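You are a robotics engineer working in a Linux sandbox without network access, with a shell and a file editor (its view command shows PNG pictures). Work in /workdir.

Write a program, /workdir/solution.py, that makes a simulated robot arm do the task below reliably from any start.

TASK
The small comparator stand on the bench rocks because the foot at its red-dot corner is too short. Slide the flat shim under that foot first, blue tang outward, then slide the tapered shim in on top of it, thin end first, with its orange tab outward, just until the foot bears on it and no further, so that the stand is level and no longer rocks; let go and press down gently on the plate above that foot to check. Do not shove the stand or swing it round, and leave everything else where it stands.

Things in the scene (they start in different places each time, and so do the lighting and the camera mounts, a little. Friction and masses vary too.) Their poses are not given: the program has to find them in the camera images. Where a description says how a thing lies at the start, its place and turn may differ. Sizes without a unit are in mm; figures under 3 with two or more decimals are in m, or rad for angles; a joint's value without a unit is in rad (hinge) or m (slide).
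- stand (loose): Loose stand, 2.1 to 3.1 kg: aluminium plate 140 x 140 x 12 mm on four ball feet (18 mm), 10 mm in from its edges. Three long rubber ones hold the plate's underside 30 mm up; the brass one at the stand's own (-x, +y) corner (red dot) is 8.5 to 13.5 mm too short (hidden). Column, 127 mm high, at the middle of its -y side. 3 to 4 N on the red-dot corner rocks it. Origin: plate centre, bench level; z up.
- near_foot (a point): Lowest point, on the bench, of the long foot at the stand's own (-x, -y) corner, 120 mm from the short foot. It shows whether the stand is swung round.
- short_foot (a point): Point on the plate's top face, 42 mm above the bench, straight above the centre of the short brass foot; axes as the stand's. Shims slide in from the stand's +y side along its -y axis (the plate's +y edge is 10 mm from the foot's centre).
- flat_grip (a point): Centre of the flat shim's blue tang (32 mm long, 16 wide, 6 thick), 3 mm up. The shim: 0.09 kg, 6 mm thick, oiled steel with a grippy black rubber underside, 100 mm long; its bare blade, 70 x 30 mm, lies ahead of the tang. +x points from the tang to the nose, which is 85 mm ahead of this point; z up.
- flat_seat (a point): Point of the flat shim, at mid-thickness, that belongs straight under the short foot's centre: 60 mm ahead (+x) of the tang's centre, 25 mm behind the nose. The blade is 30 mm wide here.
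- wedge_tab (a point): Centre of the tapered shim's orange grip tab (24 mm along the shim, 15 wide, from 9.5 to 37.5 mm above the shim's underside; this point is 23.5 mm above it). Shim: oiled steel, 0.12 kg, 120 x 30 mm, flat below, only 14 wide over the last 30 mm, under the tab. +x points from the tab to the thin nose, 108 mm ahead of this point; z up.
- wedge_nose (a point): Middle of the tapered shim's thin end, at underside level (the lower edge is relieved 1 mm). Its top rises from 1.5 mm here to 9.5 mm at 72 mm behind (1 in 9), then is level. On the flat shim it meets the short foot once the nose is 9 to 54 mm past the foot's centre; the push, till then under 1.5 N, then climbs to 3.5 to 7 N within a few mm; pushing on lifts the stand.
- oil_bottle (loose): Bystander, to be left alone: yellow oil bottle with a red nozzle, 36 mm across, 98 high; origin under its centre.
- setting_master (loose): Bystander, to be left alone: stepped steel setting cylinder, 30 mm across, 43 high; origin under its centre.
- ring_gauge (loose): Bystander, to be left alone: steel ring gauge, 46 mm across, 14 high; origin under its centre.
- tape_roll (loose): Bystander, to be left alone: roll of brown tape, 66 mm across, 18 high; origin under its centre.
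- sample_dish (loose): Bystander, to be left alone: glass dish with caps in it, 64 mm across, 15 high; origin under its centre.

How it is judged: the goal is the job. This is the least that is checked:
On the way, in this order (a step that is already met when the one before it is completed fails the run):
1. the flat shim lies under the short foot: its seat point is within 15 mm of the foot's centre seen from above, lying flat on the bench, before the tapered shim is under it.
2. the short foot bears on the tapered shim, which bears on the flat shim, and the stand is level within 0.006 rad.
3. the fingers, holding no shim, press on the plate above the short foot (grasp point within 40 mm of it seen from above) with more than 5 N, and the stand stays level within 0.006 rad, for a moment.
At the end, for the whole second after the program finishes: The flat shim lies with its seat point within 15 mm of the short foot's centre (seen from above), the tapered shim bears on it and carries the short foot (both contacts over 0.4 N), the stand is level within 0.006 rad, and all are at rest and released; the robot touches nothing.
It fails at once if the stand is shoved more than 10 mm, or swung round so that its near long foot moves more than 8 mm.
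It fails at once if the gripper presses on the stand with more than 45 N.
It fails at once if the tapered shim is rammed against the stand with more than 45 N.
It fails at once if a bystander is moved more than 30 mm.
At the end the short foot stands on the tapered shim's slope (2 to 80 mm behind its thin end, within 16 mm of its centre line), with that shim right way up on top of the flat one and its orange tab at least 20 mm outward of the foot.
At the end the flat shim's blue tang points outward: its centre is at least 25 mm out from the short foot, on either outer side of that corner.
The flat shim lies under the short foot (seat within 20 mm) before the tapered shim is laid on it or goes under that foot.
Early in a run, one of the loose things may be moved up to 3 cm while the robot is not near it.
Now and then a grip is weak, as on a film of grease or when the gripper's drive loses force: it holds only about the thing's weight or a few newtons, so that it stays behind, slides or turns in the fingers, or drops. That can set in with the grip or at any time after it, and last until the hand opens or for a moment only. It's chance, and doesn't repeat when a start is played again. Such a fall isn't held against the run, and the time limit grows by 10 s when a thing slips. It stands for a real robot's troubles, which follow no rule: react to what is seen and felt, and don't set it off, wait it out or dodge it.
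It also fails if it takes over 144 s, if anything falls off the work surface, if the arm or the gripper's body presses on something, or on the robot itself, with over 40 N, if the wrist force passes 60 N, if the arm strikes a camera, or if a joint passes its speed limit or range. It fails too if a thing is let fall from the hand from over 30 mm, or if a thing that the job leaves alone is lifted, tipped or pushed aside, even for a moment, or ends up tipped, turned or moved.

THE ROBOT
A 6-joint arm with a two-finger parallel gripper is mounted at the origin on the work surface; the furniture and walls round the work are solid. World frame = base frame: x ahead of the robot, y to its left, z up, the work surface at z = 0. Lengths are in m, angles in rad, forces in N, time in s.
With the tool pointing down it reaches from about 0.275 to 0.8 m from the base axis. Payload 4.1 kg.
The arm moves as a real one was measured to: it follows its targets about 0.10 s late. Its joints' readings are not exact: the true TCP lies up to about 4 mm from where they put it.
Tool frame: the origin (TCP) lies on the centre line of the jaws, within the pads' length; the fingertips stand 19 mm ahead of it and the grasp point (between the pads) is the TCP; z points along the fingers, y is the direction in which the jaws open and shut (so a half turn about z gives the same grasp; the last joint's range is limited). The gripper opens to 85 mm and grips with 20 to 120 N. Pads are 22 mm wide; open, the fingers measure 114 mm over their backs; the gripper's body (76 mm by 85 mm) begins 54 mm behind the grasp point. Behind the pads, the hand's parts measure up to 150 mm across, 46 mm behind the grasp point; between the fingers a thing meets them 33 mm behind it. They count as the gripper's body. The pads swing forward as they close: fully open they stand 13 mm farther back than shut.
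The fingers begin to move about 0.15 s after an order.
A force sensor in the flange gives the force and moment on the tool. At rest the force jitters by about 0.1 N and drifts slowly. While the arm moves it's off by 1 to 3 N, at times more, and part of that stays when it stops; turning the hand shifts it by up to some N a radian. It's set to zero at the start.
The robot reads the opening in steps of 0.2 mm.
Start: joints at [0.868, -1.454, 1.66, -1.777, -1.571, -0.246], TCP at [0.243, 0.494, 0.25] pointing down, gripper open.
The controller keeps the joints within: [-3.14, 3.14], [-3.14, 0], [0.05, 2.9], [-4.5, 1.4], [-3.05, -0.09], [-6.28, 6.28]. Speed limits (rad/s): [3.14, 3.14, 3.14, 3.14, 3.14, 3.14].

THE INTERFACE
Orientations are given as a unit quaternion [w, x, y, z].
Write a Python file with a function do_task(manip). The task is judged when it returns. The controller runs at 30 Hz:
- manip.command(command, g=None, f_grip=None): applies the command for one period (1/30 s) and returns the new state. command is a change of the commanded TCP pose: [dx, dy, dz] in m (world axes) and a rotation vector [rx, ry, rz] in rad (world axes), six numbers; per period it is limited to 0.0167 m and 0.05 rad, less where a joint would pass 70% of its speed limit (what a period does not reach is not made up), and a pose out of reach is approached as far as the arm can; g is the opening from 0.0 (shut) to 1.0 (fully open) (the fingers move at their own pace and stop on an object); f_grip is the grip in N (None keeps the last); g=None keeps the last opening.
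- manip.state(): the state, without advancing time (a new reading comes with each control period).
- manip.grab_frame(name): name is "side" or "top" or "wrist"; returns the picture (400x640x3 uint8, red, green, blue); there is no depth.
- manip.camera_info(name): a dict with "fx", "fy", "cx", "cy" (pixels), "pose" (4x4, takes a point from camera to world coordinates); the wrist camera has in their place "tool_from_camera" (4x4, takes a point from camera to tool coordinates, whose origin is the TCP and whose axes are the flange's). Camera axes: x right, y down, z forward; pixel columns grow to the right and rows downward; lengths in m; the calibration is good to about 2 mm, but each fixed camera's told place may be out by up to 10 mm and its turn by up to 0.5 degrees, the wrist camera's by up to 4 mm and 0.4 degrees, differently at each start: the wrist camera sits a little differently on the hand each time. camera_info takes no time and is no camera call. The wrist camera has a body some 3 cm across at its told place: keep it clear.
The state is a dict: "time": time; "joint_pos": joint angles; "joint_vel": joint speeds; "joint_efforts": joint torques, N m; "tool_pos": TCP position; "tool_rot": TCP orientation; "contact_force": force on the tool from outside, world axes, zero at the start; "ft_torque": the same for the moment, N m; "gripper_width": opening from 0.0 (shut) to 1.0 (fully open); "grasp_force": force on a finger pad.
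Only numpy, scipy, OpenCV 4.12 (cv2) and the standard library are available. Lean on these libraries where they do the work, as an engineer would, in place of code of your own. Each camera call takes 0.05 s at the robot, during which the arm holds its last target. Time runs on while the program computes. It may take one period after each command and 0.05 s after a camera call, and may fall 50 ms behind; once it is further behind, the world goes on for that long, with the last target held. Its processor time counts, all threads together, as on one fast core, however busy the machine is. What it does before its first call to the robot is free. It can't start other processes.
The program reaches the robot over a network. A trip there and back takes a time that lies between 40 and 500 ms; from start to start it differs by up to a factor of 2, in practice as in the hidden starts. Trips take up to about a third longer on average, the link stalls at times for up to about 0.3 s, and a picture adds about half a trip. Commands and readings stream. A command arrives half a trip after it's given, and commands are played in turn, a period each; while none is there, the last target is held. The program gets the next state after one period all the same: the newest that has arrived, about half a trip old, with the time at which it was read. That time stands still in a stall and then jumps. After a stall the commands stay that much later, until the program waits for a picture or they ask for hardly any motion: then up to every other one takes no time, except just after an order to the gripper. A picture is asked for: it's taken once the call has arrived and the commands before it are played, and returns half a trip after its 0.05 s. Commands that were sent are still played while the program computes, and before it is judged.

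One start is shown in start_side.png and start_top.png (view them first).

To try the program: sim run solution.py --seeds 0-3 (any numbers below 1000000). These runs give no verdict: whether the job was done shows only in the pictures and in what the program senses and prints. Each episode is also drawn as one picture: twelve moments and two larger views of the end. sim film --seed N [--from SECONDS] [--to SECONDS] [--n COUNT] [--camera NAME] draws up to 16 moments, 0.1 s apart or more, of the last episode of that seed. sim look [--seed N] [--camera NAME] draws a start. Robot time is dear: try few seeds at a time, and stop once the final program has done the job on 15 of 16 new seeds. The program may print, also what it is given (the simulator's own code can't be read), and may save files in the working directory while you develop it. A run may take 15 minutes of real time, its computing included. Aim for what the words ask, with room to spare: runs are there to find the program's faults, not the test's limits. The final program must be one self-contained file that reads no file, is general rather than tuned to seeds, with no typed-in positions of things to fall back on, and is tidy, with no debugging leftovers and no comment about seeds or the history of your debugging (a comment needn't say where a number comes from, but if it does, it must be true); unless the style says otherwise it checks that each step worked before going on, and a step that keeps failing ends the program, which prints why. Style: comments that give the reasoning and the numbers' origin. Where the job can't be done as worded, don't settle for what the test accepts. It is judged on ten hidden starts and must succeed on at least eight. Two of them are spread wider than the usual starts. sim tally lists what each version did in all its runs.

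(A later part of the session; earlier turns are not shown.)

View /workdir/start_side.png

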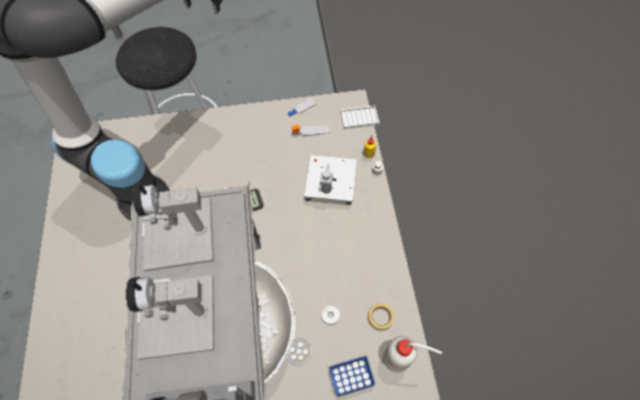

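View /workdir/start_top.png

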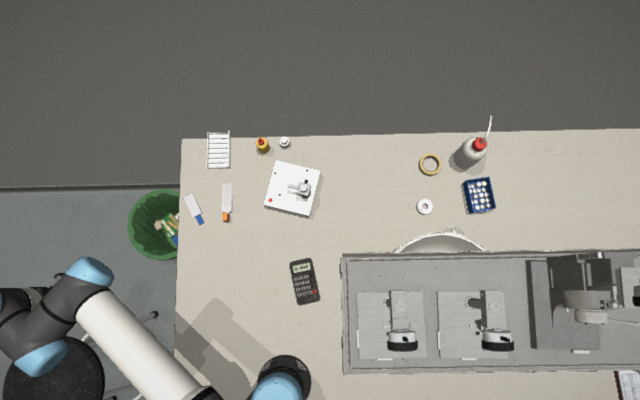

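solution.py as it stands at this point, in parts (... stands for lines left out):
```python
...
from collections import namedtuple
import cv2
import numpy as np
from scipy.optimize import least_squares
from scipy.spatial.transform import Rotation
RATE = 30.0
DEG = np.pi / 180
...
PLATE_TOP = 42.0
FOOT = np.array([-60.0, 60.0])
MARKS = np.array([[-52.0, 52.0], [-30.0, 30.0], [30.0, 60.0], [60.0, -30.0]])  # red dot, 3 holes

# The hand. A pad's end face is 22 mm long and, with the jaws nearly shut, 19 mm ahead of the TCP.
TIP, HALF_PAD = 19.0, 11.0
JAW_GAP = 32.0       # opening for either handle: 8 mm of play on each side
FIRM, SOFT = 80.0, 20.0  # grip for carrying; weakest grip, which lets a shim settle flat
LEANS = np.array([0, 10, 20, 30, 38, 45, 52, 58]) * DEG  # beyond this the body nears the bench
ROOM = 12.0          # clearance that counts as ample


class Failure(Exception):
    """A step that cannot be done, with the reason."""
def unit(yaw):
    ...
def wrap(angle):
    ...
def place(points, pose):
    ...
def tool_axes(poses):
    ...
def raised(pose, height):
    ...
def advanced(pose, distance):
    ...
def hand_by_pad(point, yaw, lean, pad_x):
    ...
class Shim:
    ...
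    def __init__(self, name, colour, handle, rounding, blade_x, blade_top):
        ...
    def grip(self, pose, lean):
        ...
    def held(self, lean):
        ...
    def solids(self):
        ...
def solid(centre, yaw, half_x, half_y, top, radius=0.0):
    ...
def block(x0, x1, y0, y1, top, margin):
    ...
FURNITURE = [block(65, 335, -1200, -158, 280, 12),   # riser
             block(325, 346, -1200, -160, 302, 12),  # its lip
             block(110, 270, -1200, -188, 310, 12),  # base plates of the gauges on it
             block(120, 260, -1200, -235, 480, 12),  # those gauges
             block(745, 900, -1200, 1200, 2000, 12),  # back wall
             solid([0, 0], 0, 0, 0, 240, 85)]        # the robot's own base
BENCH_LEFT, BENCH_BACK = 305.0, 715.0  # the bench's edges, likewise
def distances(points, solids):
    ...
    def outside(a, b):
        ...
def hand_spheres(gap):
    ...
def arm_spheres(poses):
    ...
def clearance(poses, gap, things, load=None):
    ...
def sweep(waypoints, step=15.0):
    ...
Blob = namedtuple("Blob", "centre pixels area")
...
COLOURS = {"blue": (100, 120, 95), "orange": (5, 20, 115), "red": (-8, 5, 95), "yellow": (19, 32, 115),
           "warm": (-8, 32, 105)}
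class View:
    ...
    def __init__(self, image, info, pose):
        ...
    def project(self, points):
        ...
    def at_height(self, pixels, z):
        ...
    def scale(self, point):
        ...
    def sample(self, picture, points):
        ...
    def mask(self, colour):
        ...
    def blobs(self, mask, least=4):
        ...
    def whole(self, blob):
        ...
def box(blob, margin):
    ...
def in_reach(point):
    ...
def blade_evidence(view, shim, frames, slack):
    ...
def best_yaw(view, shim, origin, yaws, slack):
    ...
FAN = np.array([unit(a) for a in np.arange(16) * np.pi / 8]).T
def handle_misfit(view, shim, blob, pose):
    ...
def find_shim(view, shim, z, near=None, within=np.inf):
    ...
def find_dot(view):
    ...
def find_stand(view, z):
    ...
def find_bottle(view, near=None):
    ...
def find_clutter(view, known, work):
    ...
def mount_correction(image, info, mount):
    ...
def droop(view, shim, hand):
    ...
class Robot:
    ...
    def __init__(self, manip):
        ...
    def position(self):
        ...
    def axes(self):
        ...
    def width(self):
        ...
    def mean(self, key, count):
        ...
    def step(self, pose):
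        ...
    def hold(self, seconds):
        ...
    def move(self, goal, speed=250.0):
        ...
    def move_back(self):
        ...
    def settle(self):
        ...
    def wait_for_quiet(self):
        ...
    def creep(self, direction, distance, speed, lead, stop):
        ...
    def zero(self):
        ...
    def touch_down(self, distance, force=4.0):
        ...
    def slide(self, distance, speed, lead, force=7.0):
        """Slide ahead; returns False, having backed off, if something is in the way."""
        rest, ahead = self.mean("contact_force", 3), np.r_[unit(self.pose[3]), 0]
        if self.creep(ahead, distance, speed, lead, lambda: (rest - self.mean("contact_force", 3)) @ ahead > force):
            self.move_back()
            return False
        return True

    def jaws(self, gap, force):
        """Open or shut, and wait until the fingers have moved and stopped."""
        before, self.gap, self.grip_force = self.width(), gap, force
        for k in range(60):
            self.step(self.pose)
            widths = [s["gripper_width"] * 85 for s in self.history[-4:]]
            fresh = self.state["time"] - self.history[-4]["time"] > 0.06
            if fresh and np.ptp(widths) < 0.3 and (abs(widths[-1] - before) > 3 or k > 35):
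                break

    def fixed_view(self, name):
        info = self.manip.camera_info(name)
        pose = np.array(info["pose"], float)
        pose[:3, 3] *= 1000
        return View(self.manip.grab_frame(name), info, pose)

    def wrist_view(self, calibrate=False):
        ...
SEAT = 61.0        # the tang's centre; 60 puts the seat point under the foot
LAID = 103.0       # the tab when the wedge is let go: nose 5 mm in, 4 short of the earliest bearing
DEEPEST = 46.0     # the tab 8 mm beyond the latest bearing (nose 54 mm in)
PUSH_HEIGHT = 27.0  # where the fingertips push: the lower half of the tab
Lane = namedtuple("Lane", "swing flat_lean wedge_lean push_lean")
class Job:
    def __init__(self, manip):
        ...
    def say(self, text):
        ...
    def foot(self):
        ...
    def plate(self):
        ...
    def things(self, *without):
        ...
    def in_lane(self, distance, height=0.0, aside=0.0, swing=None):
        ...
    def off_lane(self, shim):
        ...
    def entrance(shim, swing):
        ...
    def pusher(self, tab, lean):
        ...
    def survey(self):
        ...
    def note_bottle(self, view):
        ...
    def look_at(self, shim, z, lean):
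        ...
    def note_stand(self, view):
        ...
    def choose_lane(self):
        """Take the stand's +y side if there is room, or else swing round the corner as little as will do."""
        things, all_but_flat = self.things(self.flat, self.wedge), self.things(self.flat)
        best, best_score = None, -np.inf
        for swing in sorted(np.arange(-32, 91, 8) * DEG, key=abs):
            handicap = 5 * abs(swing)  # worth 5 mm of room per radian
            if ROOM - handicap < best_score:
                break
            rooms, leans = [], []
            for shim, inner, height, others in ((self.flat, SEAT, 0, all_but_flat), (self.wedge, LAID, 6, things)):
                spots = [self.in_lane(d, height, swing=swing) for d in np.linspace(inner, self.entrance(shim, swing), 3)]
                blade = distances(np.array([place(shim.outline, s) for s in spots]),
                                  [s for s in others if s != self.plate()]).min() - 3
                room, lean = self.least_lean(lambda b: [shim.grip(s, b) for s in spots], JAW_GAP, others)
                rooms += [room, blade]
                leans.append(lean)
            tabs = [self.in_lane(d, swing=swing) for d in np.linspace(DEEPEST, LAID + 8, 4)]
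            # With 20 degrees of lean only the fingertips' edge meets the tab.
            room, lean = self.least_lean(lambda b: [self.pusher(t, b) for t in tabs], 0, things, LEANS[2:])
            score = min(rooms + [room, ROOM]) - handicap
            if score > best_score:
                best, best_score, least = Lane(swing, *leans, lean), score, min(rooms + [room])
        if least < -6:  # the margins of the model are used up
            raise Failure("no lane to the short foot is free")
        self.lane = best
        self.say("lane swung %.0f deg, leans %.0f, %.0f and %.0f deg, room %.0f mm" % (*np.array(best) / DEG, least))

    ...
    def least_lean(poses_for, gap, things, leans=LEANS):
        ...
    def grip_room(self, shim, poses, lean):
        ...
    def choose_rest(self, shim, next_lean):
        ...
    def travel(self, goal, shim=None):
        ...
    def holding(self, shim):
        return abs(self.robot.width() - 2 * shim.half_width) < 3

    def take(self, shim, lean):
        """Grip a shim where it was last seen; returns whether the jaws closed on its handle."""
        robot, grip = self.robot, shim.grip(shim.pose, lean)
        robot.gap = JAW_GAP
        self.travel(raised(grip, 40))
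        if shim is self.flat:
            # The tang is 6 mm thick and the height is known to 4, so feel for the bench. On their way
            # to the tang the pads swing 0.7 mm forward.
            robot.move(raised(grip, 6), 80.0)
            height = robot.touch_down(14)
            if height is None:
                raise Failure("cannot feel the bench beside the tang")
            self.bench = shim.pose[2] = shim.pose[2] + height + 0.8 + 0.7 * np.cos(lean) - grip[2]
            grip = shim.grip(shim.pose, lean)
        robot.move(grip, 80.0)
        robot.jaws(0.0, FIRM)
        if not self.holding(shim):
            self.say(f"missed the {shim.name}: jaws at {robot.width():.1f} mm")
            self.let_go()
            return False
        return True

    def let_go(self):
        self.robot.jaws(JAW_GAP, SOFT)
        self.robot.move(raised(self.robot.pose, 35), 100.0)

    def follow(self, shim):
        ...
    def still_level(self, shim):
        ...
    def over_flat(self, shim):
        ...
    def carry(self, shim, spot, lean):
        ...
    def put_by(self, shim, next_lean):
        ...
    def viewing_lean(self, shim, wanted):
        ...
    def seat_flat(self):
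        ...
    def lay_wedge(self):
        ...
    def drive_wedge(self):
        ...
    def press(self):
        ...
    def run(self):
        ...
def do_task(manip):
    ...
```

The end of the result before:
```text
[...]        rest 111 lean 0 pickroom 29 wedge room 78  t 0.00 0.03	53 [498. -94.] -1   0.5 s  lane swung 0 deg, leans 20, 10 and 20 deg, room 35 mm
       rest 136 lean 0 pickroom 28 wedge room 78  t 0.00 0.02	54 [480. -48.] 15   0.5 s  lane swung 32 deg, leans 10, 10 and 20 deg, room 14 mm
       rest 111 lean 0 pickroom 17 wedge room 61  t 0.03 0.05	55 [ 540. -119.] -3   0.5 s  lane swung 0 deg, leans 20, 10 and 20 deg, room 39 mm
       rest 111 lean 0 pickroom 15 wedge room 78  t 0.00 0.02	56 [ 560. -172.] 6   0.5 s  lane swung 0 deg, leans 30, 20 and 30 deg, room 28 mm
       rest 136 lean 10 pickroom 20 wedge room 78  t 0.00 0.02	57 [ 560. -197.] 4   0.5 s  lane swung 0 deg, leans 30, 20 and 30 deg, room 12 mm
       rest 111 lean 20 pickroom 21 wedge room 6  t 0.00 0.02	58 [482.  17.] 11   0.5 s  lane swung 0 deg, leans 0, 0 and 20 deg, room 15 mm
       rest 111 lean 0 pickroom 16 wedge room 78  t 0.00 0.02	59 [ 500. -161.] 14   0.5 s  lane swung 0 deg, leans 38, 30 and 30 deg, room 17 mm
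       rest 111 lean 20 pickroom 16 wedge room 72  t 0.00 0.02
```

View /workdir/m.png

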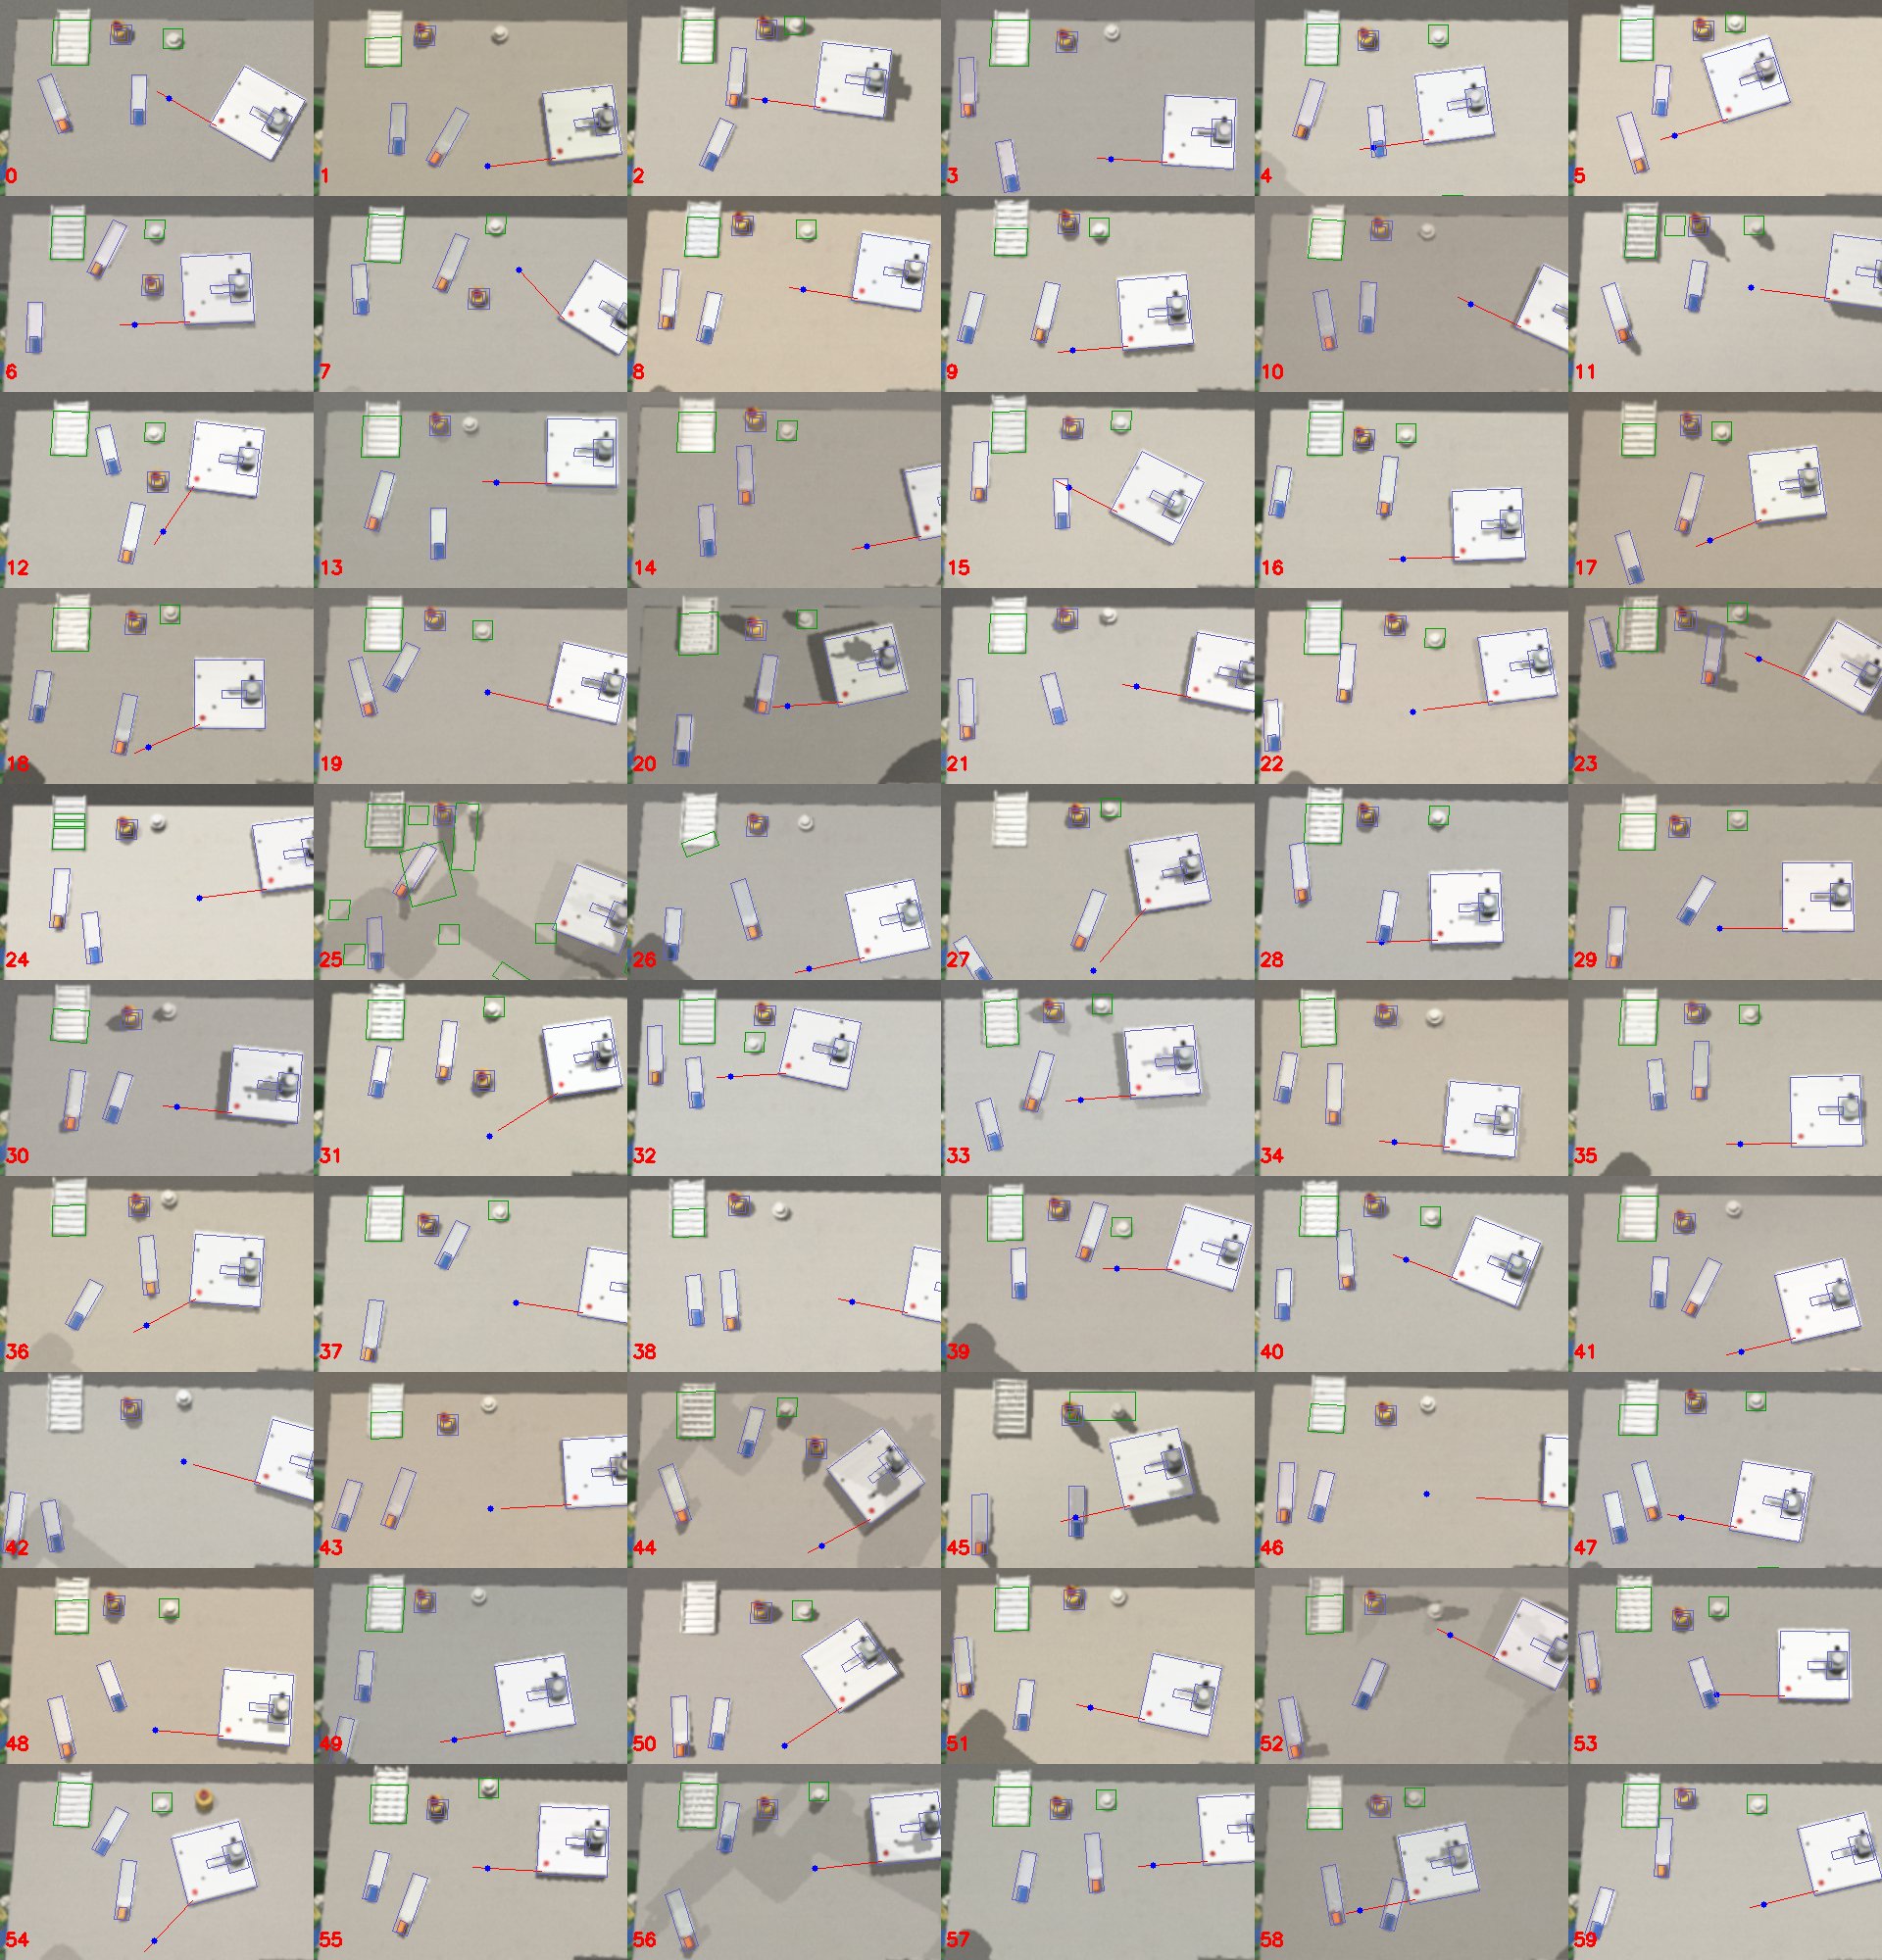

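```bash
cd /workdir; cat > mkdev.sh <<'E'
#!/bin/bash
# development copy: the solution plus a recorder
cp solution.py dev.py
cat >> dev.py <<'P'

import pickle, traceback, os, time as _t
_do = do_task
class _Rec:
    def __init__(s, m): s.m=m; s.fr=[]; s.log=[]; s.marks=[]
    def state(s): return s.m.state()
    def camera_info(s,n): return s.m.camera_info(n)
    def command(s,c,g=None,f=None):
        st=s.m.command(c,g,f); s.log.append((np.array(c),g,f,st)); return st
    def grab_frame(s,n):
        im=s.m.grab_frame(n); j=s.job
        s.fr.append((n,im,s.m.state(),dict(pose=j.robot.pose.copy(),bench=j.bench,stand=None if j.stand is None else j.stand.copy(),flat=None if j.flat.pose is None else j.flat.pose.copy(),wedge=None if j.wedge.pose is None else j.wedge.pose.copy(),i=len(s.log)))); return im
def do_task(manip):
    r=_Rec(manip); job=r.job=Job(r); say=job.say
    def say2(t): r.marks.append((len(r.log),t)); say(t)
    job.say=say2
    try: job.run()
    except Failure as e: job.say(f"giving up: {e}")
    except Exception: traceback.print_exc(); print(traceback.format_exc())
    finally:
        info={n:manip.camera_info(n) for n in('top','side','wrist')}
        name='d/r_%d.pkl'%(len([f for f in os.listdir('d') if f.startswith('r_')])*1000+int(abs(info['top']['pose'][0][3])*1e6)%1000)
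        print(name,'mount',np.round(job.robot.mount[:3,3]-np.array(info['wrist']['tool_from_camera'])[:3,3]*1000,1),'bench %.1f'%job.bench,'stand',np.round(job.stand,2) if job.stand is not None else None)
        pickle.dump((info,r.fr,r.log,r.marks,job.robot.mount),open(name,'wb'))
P
E
chmod +x mkdev.sh; sed -i 's/score = min(rooms + \[room, ROOM\]) - handicap/score = min(rooms + [room, ROOM]) - handicap - 4 * leans[0]/' solution.py; ./mkdev.sh; sim run dev.py --seeds 0
```

```text
seed 0: ran (81.51 s, 0.13 s of it while the program computed)
  peaks (forces smoothed over 0.04 s; joint_speed as a share of its limit): {'wrist_N': 25.62, 'joint_speed': 0.22}
  printed:
       4.3 s  lane swung 0 deg, leans 10, 0 and 20 deg, room 20 mm
      13.0 s  missed the flat shim: jaws at 12.4 mm
      23.3 s  missed the flat shim: jaws at 12.4 mm
      34.6 s  missed the flat shim: jaws at 12.4 mm
      45.5 s  missed the flat shim: jaws at 12.4 mm
      56.4 s  missed the flat shim: jaws at 12.4 mm
      67.4 s  missed the flat shim: jaws at 12.4 mm
      78.3 s  missed the flat shim: jaws at 12.4 mm
      79.6 s  giving up: the flat shim will not go under the foot
    d/r_668.pkl mount [ 3.3 -0.9  3.6] bench 2.2 stand [ 524.01 -177.1     0.     -0.54]
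seed 0 drawn, picture: /workdir/pics/film_4_0.png
1 run
```

```bash
cd /workdir; cat > show.py <<'E'
import pickle,sys,numpy as np,cv2
np.set_printoptions(precision=2,suppress=True,linewidth=200)
info,fr,log,marks,mount=pickle.load(open(sys.argv[1],'rb'))
ims=[cv2.putText(cv2.convertScaleAbs(f[1],alpha=1.3),'%d %.1f'%(i,f[2]['time']),(5,20),0,.7,(255,255,0),2) for i,f in enumerate(fr)]
if len(sys.argv)>2: ims=[ims[int(i)] for i in sys.argv[2].split(',')]
while len(ims)%3: ims.append(ims[0]*0)
cv2.imwrite('m.png',np.vstack([np.hstack(ims[i:i+3]) for i in range(0,len(ims),3)])[:,:,::-1])
E
cat > lg.py <<'E'
import pickle,sys,numpy as np
np.set_printoptions(precision=2,suppress=True,linewidth=200)
info,fr,log,marks,mount=pickle.load(open(sys.argv[1],'rb'))
P=fr[0][2]['tool_pos']*1000+np.cumsum([l[0][:3] for l in log],0)*1000
for i,(c,g,f,s) in list(enumerate(log))[::int(sys.argv[4])]:
    if float(sys.argv[2])<s['time']<float(sys.argv[3]): print('%.2f'%s['time'],P[i],s['tool_pos']*1000,s['contact_force'],s['ft_torque']/.26,'%.0f %.0f %.1f %.1f'%(g*85,f,s['gripper_width']*85,s['grasp_force']))
E
python3 show.py d/r_668.pkl 0,1,2,3,4,5; python3 lg.py d/r_668.pkl 8 14 3; sim film --seed 0 --from 10 --to 14 --n 8 --camera wrist
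```

View /workdir/m.png

```text
8.04 [524.44  71.67  25.67] [524.44  71.7   25.79] [ 3.56 -2.65 -0.02] [-0.37 -0.49 -0.16] 32 20 32.1 0.0
8.15 [524.44  71.67  25.27] [524.46  71.69  25.8 ] [ 3.8  -2.56  0.16] [-0.39 -0.52 -0.14] 32 20 32.1 0.0
8.22 [524.44  71.67  24.87] [524.46  71.68  25.84] [ 3.87 -3.02  0.16] [-0.41 -0.53 -0.17] 32 20 32.1 0.0
8.34 [524.44  71.67  24.82] [524.45  71.7   25.8 ] [ 3.64 -2.61  0.27] [-0.37 -0.53 -0.15] 32 20 32.1 0.0
8.44 [524.44  71.67  24.81] [524.45  71.71  25.81] [ 3.52 -2.65  0.03] [-0.34 -0.48 -0.15] 32 20 32.1 0.0
8.55 [524.44  71.67  24.81] [524.46  71.72  25.8 ] [ 3.57 -2.78 -0.08] [-0.4  -0.52 -0.15] 32 20 32.1 0.0
8.63 [524.44  71.67  24.7 ] [524.47  71.68  25.59] [ 3.77 -3.13 -0.37] [-0.4  -0.49 -0.17] 32 20 32.1 0.0
8.72 [524.44  71.67  24.37] [524.48  71.7   25.34] [ 3.89 -2.9   0.12] [-0.39 -0.51 -0.14] 32 20 32.1 0.0
8.85 [524.44  71.67  24.08] [524.44  71.67  24.91] [ 3.66 -2.82 -0.13] [-0.38 -0.49 -0.13] 32 20 32.1 0.0
8.93 [524.44  71.67  23.87] [524.46  71.7   24.85] [ 3.31 -2.89 -0.08] [-0.38 -0.46 -0.15] 32 20 32.1 0.0
9.04 [524.44  71.67  23.83] [524.49  71.67  24.83] [ 3.6  -2.84  0.17] [-0.35 -0.48 -0.19] 32 20 32.1 0.0
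9.15 [524.44  71.67  23.8 ] [524.47  71.7   24.81] [ 3.59 -3.04  0.12] [-0.38 -0.49 -0.17] 32 20 32.1 0.0
9.23 [524.44  71.67  23.75] [524.46  71.67  24.69] [ 3.41 -2.96  0.13] [-0.4  -0.47 -0.15] 32 20 32.1 0.0
9.34 [524.44  71.67  23.52] [524.46  71.7   24.41] [ 3.8  -2.85  0.23] [-0.38 -0.48 -0.16] 32 20 32.1 0.0
9.45 [524.44  71.67  23.21] [524.48  71.69  24.07] [ 3.53 -2.99  0.07] [-0.4  -0.5  -0.14] 32 20 32.1 0.0
9.54 [524.44  71.67  23.08] [524.46  71.7   23.89] [ 3.66 -3.08 -0.13] [-0.41 -0.51 -0.16] 32 20 32.1 0.0
9.65 [524.44  71.67  22.84] [524.46  71.71  23.84] [ 3.51 -3.43  0.28] [-0.44 -0.53 -0.19] 32 20 32.1 0.0
9.73 [524.44  71.67  22.82] [524.45  71.69  23.79] [ 3.46 -3.1   0.01] [-0.4  -0.51 -0.18] 32 20 32.1 0.0
9.84 [524.44  71.67  22.78] [524.47  71.69  23.73] [ 3.65 -3.42  0.4 ] [-0.44 -0.46 -0.16] 32 20 32.1 0.0
9.93 [524.44  71.67  22.56] [524.48  71.68  23.53] [ 3.22 -3.2   0.21] [-0.45 -0.46 -0.15] 32 20 32.1 0.0
10.05 [524.44  71.67  22.29] [524.49  71.68  23.19] [ 3.24 -3.35  0.1 ] [-0.46 -0.46 -0.14] 32 20 32.1 0.0
10.14 [524.44  71.67  22.09] [524.48  71.68  23.01] [ 3.31 -3.02  0.37] [-0.44 -0.46 -0.19] 32 20 32.1 0.0
10.25 [524.44  71.67  21.87] [524.48  71.68  22.87] [ 3.24 -3.32  0.6 ] [-0.41 -0.49 -0.19] 32 20 32.1 0.0
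10.33 [524.44  71.67  21.83] [524.48  71.71  22.85] [ 3.62 -3.25  0.18] [-0.46 -0.46 -0.18] 32 20 32.1 0.0
10.45 [524.44  71.67  21.8 ] [524.47  71.68  22.76] [ 3.5  -3.13  0.21] [-0.42 -0.49 -0.13] 32 20 32.1 0.0
10.53 [524.44  71.67  21.63] [524.44  71.71  22.58] [ 3.46 -3.27  0.32] [-0.42 -0.47 -0.15] 32 20 32.1 0.0
10.64 [524.44  71.67  21.43] [524.45  71.67  22.27] [ 3.44 -3.57  0.25] [-0.47 -0.5  -0.12] 32 20 32.1 0.0
10.74 [524.44  71.67  21.15] [524.44  71.69  22.09] [ 3.63 -3.44  0.56] [-0.4  -0.47 -0.17] 32 20 32.1 0.0
10.84 [524.44  71.67  21.  ] [524.46  71.67  21.95] [ 3.6  -3.18  0.51] [-0.41 -0.48 -0.16] 32 20 32.1 0.0
10.93 [524.44  71.67  20.86] [524.46  71.67  21.86] [ 3.63 -3.31  0.38] [-0.42 -0.47 -0.16] 32 20 32.1 0.0
11.03 [524.44  71.67  20.82] [524.46  71.68  21.8 ] [ 3.4  -3.03  0.67] [-0.41 -0.51 -0.13] 32 20 32.1 0.0
11.15 [524.44  71.67  20.66] [524.46  71.68  21.61] [ 3.33 -3.17  0.09] [-0.42 -0.46 -0.15] 32 20 32.1 0.0
11.23 [524.44  71.67  20.49] [524.47  71.7   21.43] [ 3.42 -2.91  0.22] [-0.44 -0.47 -0.15] 32 20 32.1 0.0
11.32 [524.44  71.67  20.29] [524.45  71.71  21.21] [ 2.94 -3.46  0.03] [-0.41 -0.42 -0.14] 32 20 32.1 0.0
11.44 [524.44  71.67  20.05] [524.46  71.68  21.  ] [ 3.13 -3.35 -0.06] [-0.44 -0.44 -0.14] 32 20 32.1 0.0
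11.55 [524.44  71.67  19.92] [524.46  71.71  20.87] [ 3.44 -2.89  0.21] [-0.4  -0.42 -0.11] 32 20 32.1 0.0
11.64 [524.44  71.67  19.85] [524.48  71.7   20.83] [ 2.87 -3.32  0.44] [-0.42 -0.41 -0.14] 32 20 32.1 0.0
11.74 [524.44  71.67  19.73] [524.47  71.68  20.69] [ 3.32 -3.32  0.07] [-0.42 -0.45 -0.14] 32 20 32.1 0.0
11.83 [524.44  71.67  19.53] [524.46  71.69  20.51] [ 3.29 -3.19 -0.01] [-0.43 -0.47 -0.18] 32 20 32.1 0.0
11.95 [524.44  71.67  19.35] [524.49  71.7   20.31] [ 1.87 -3.21  3.53] [-0.24  1.44 -0.15] 32 20 32.1 1.9
12.05 [524.44  71.67  20.63] [524.48  71.7   20.27] [-0.94 -3.15  7.96] [-0.24  3.97 -0.16] 32 20 32.1 4.0
12.14 [524.44  71.67  21.94] [524.48  71.71  20.24] [-1.91 -3.12 10.03] [-0.15  5.26 -0.15] 0 80 32.1 5.1
12.25 [524.44  71.67  21.94] [524.5   71.71  20.24] [-2.83 -3.01 12.08] [-0.13  6.36 -0.16] 0 80 32.1 6.0
12.35 [524.44  71.67  21.94] [524.53  71.69  20.2 ] [-4.57 -3.1  15.23] [-0.11  8.21 -0.18] 0 80 32.1 7.7
12.45 [524.44  71.67  21.94] [524.55  71.68  20.17] [-7.16 -3.11 19.61] [-0.04 10.58 -0.19] 0 80 32.1 9.7
12.54 [524.44  71.67  21.94] [524.52  71.7   20.16] [-6.82 -3.1  18.72] [-0.06 10.42 -0.23] 0 80 32.1 9.4
12.62 [524.44  71.67  21.94] [524.43  71.72  20.73] [ 3.53 -3.01 -0.15] [-0.44 -0.48 -0.18] 0 80 32.1 0.0
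12.74 [524.44  71.67  21.94] [524.49  71.7   21.84] [ 3.63 -3.1   0.13] [-0.42 -0.47 -0.13] 0 80 32.1 0.0
12.84 [524.44  71.67  21.94] [524.48  71.69  21.95] [ 3.71 -2.95 -0.03] [-0.38 -0.51 -0.13] 0 80 22.4 0.0
12.94 [524.44  71.67  21.94] [524.59  71.68  22.23] [ 0.26 -3.27  6.64] [-0.51  3.   -0.2 ] 0 80 12.4 78.2
13.03 [524.44  71.67  21.94] [524.56  71.65  22.24] [ 0.79 -3.5   6.24] [-0.6   2.5  -0.22] 0 80 12.4 78.2
13.14 [524.44  71.67  21.94] [524.56  71.69  22.23] [ 1.   -3.28  6.44] [-0.59  2.54 -0.21] 32 20 12.4 78.3
13.25 [524.44  71.67  21.94] [524.44  71.7   21.97] [ 3.34 -3.35  0.7 ] [-0.56 -0.18 -0.22] 32 20 15.6 8.0
13.35 [524.44  71.67  22.75] [524.49  71.67  21.98] [ 3.38 -3.38  0.63] [-0.54 -0.26 -0.25] 32 20 15.6 6.6
13.44 [524.44  71.67  32.45] [524.47  71.7   21.97] [ 3.21 -3.26  0.34] [-0.54 -0.26 -0.23] 32 20 15.6 6.5
13.53 [524.44  71.67  46.42] [524.46  71.69  21.95] [ 3.51 -3.32  0.35] [-0.54 -0.26 -0.25] 32 20 15.6 6.5
13.62 [524.44  71.67  56.12] [524.51  71.66  22.03] [ 2.78 -3.4   2.1 ] [-0.6   0.45 -0.22] 32 20 15.0 23.7
13.74 [524.44  71.67  60.44] [524.45  71.68  21.95] [ 3.83 -3.39  0.03] [-0.41 -0.47 -0.17] 32 20 19.6 0.0
13.83 [524.44  71.67  75.08] [524.46  71.7   21.95] [ 3.45 -3.33 -0.05] [-0.47 -0.51 -0.17] 32 20 31.4 0.0
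13.93 [524.44  71.67  93.79] [524.24  71.71  23.46] [ 2.87 -3.44 -1.23] [-0.48 -0.44 -0.12] 32 20 32.1 0.0
picture: /workdir/pics/part_0_0.png
```

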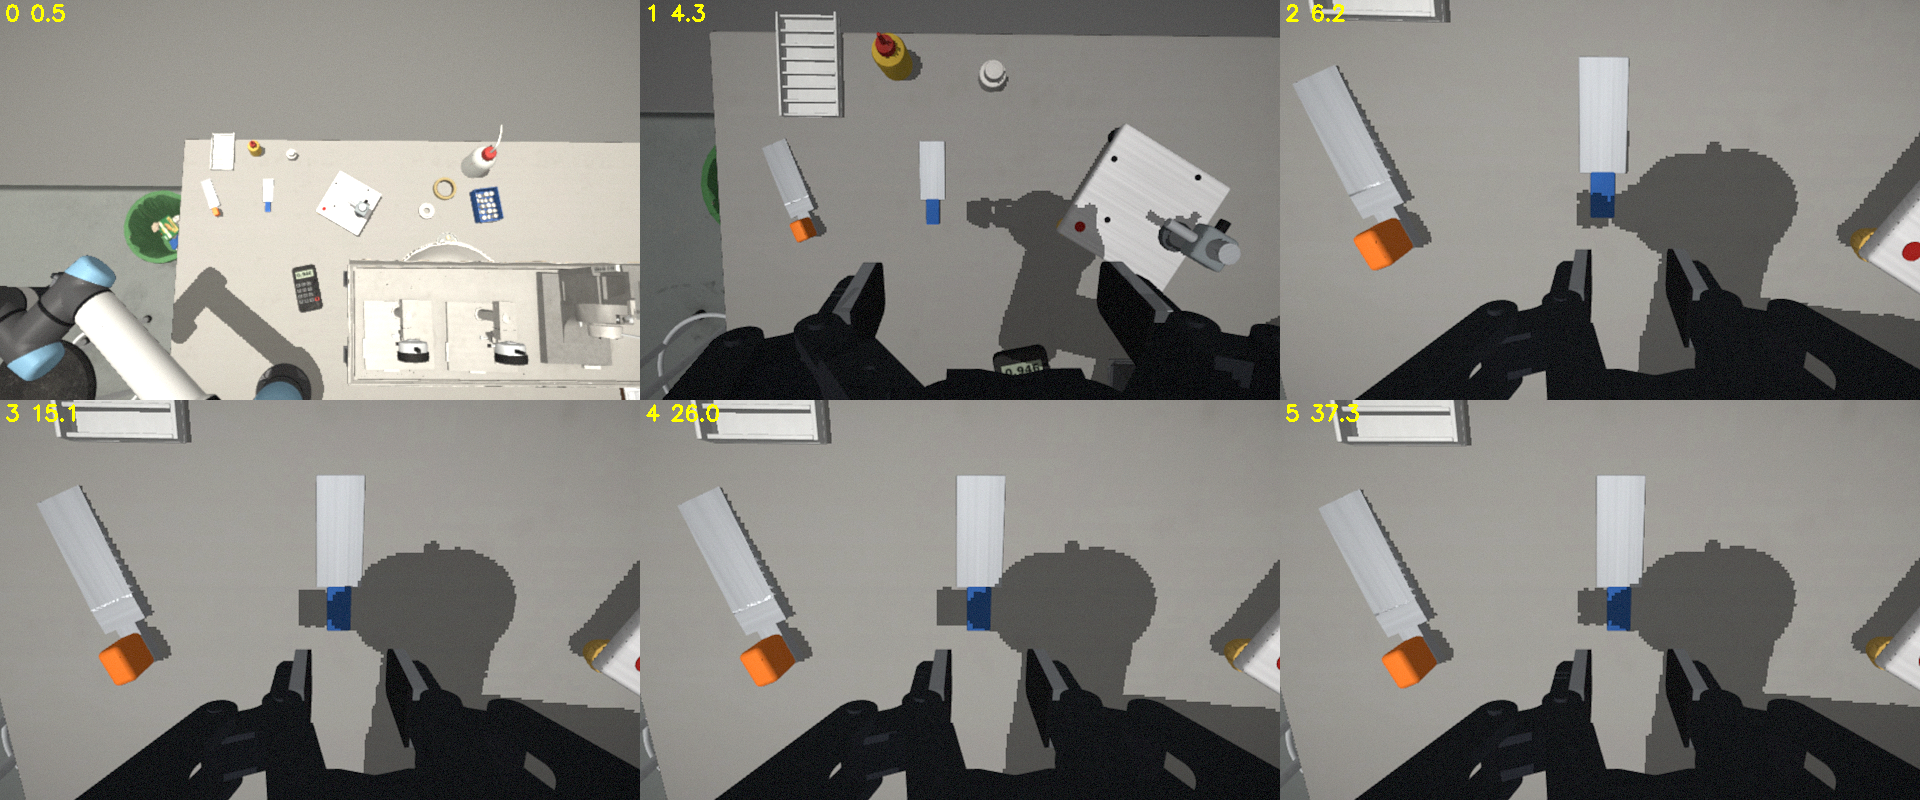

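```bash
cd /workdir; python3 - <<'E'
s=open('solution.py').read()
s=s.replace("FIRM, SOFT = 80.0, 20.0","FIRM, SOFT = 45.0, 20.0")
a=s.index('    def jaws(self');b=s.index('    def fixed_view')
s=s[:a]+'''    def shut(self):
        """Shut the jaws and wait until the readings show that they have stopped."""
        self.gap, self.grip_force = 0.0, FIRM
        for _ in range(50):
            self.step(self.pose)
            widths = [s["gripper_width"] * 85 for s in self.history[-4:]]
            fresh = self.state["time"] - self.history[-4]["time"] > 0.06  # not a stalled link
            if fresh and np.ptp(widths) < 0.3 and widths[-1] < JAW_GAP - 5:
                break

    def open(self):
        self.gap = JAW_GAP
        self.hold(0.45)  # the fingers start 0.15 s late and need 0.2 s

'''+s[b:]
s=s.replace("robot.jaws(0.0, FIRM)","robot.shut()").replace("self.robot.jaws(JAW_GAP, SOFT)","self.robot.open()")
s=s.replace('''        return abs(self.robot.width() - 2 * shim.half_width) < 3
''','''        """The fingers flex, so the opening reads up to 3 mm less than the handle's width."""
        return -5 < self.robot.width() - 2 * shim.half_width < 3
''')
open('solution.py','w').write(s)
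E
./mkdev.sh; sim run dev.py --seeds 0
```

```text
seed 0: ran (117.12 s, 0.19 s of it while the program computed)
  peaks (forces smoothed over 0.04 s; joint_speed as a share of its limit): {'wrist_N': 23.54, 'joint_speed': 0.42}
  printed:
       4.3 s  lane swung 0 deg, leans 10, 0 and 20 deg, room 20 mm
      21.3 s  flat shim put down by the lane
      53.3 s  flat shim seated: +1.0 mm along, 0.4 mm aside
      80.8 s  wedge laid: nose 6.0 mm in, 0.3 mm aside, fit 0.20
      82.6 s  push starts
     101.3 s  the foot bears: nose 43.0 mm in, push 3.4 N
     113.3 s  pressed with 7.4 N: gave 0.29 mm, top at -2.00
     115.5 s  done (np.float64(64.37917615488661), np.float64(0.7280566161344474), np.float64(0.011746403439931719))
    d/r_1668.pkl mount [ 3.3 -0.9  3.6] bench 1.5 stand [ 522.56 -180.55    1.17   -0.54]
seed 0 drawn, picture: /workdir/pics/film_5_0.png
1 run
```

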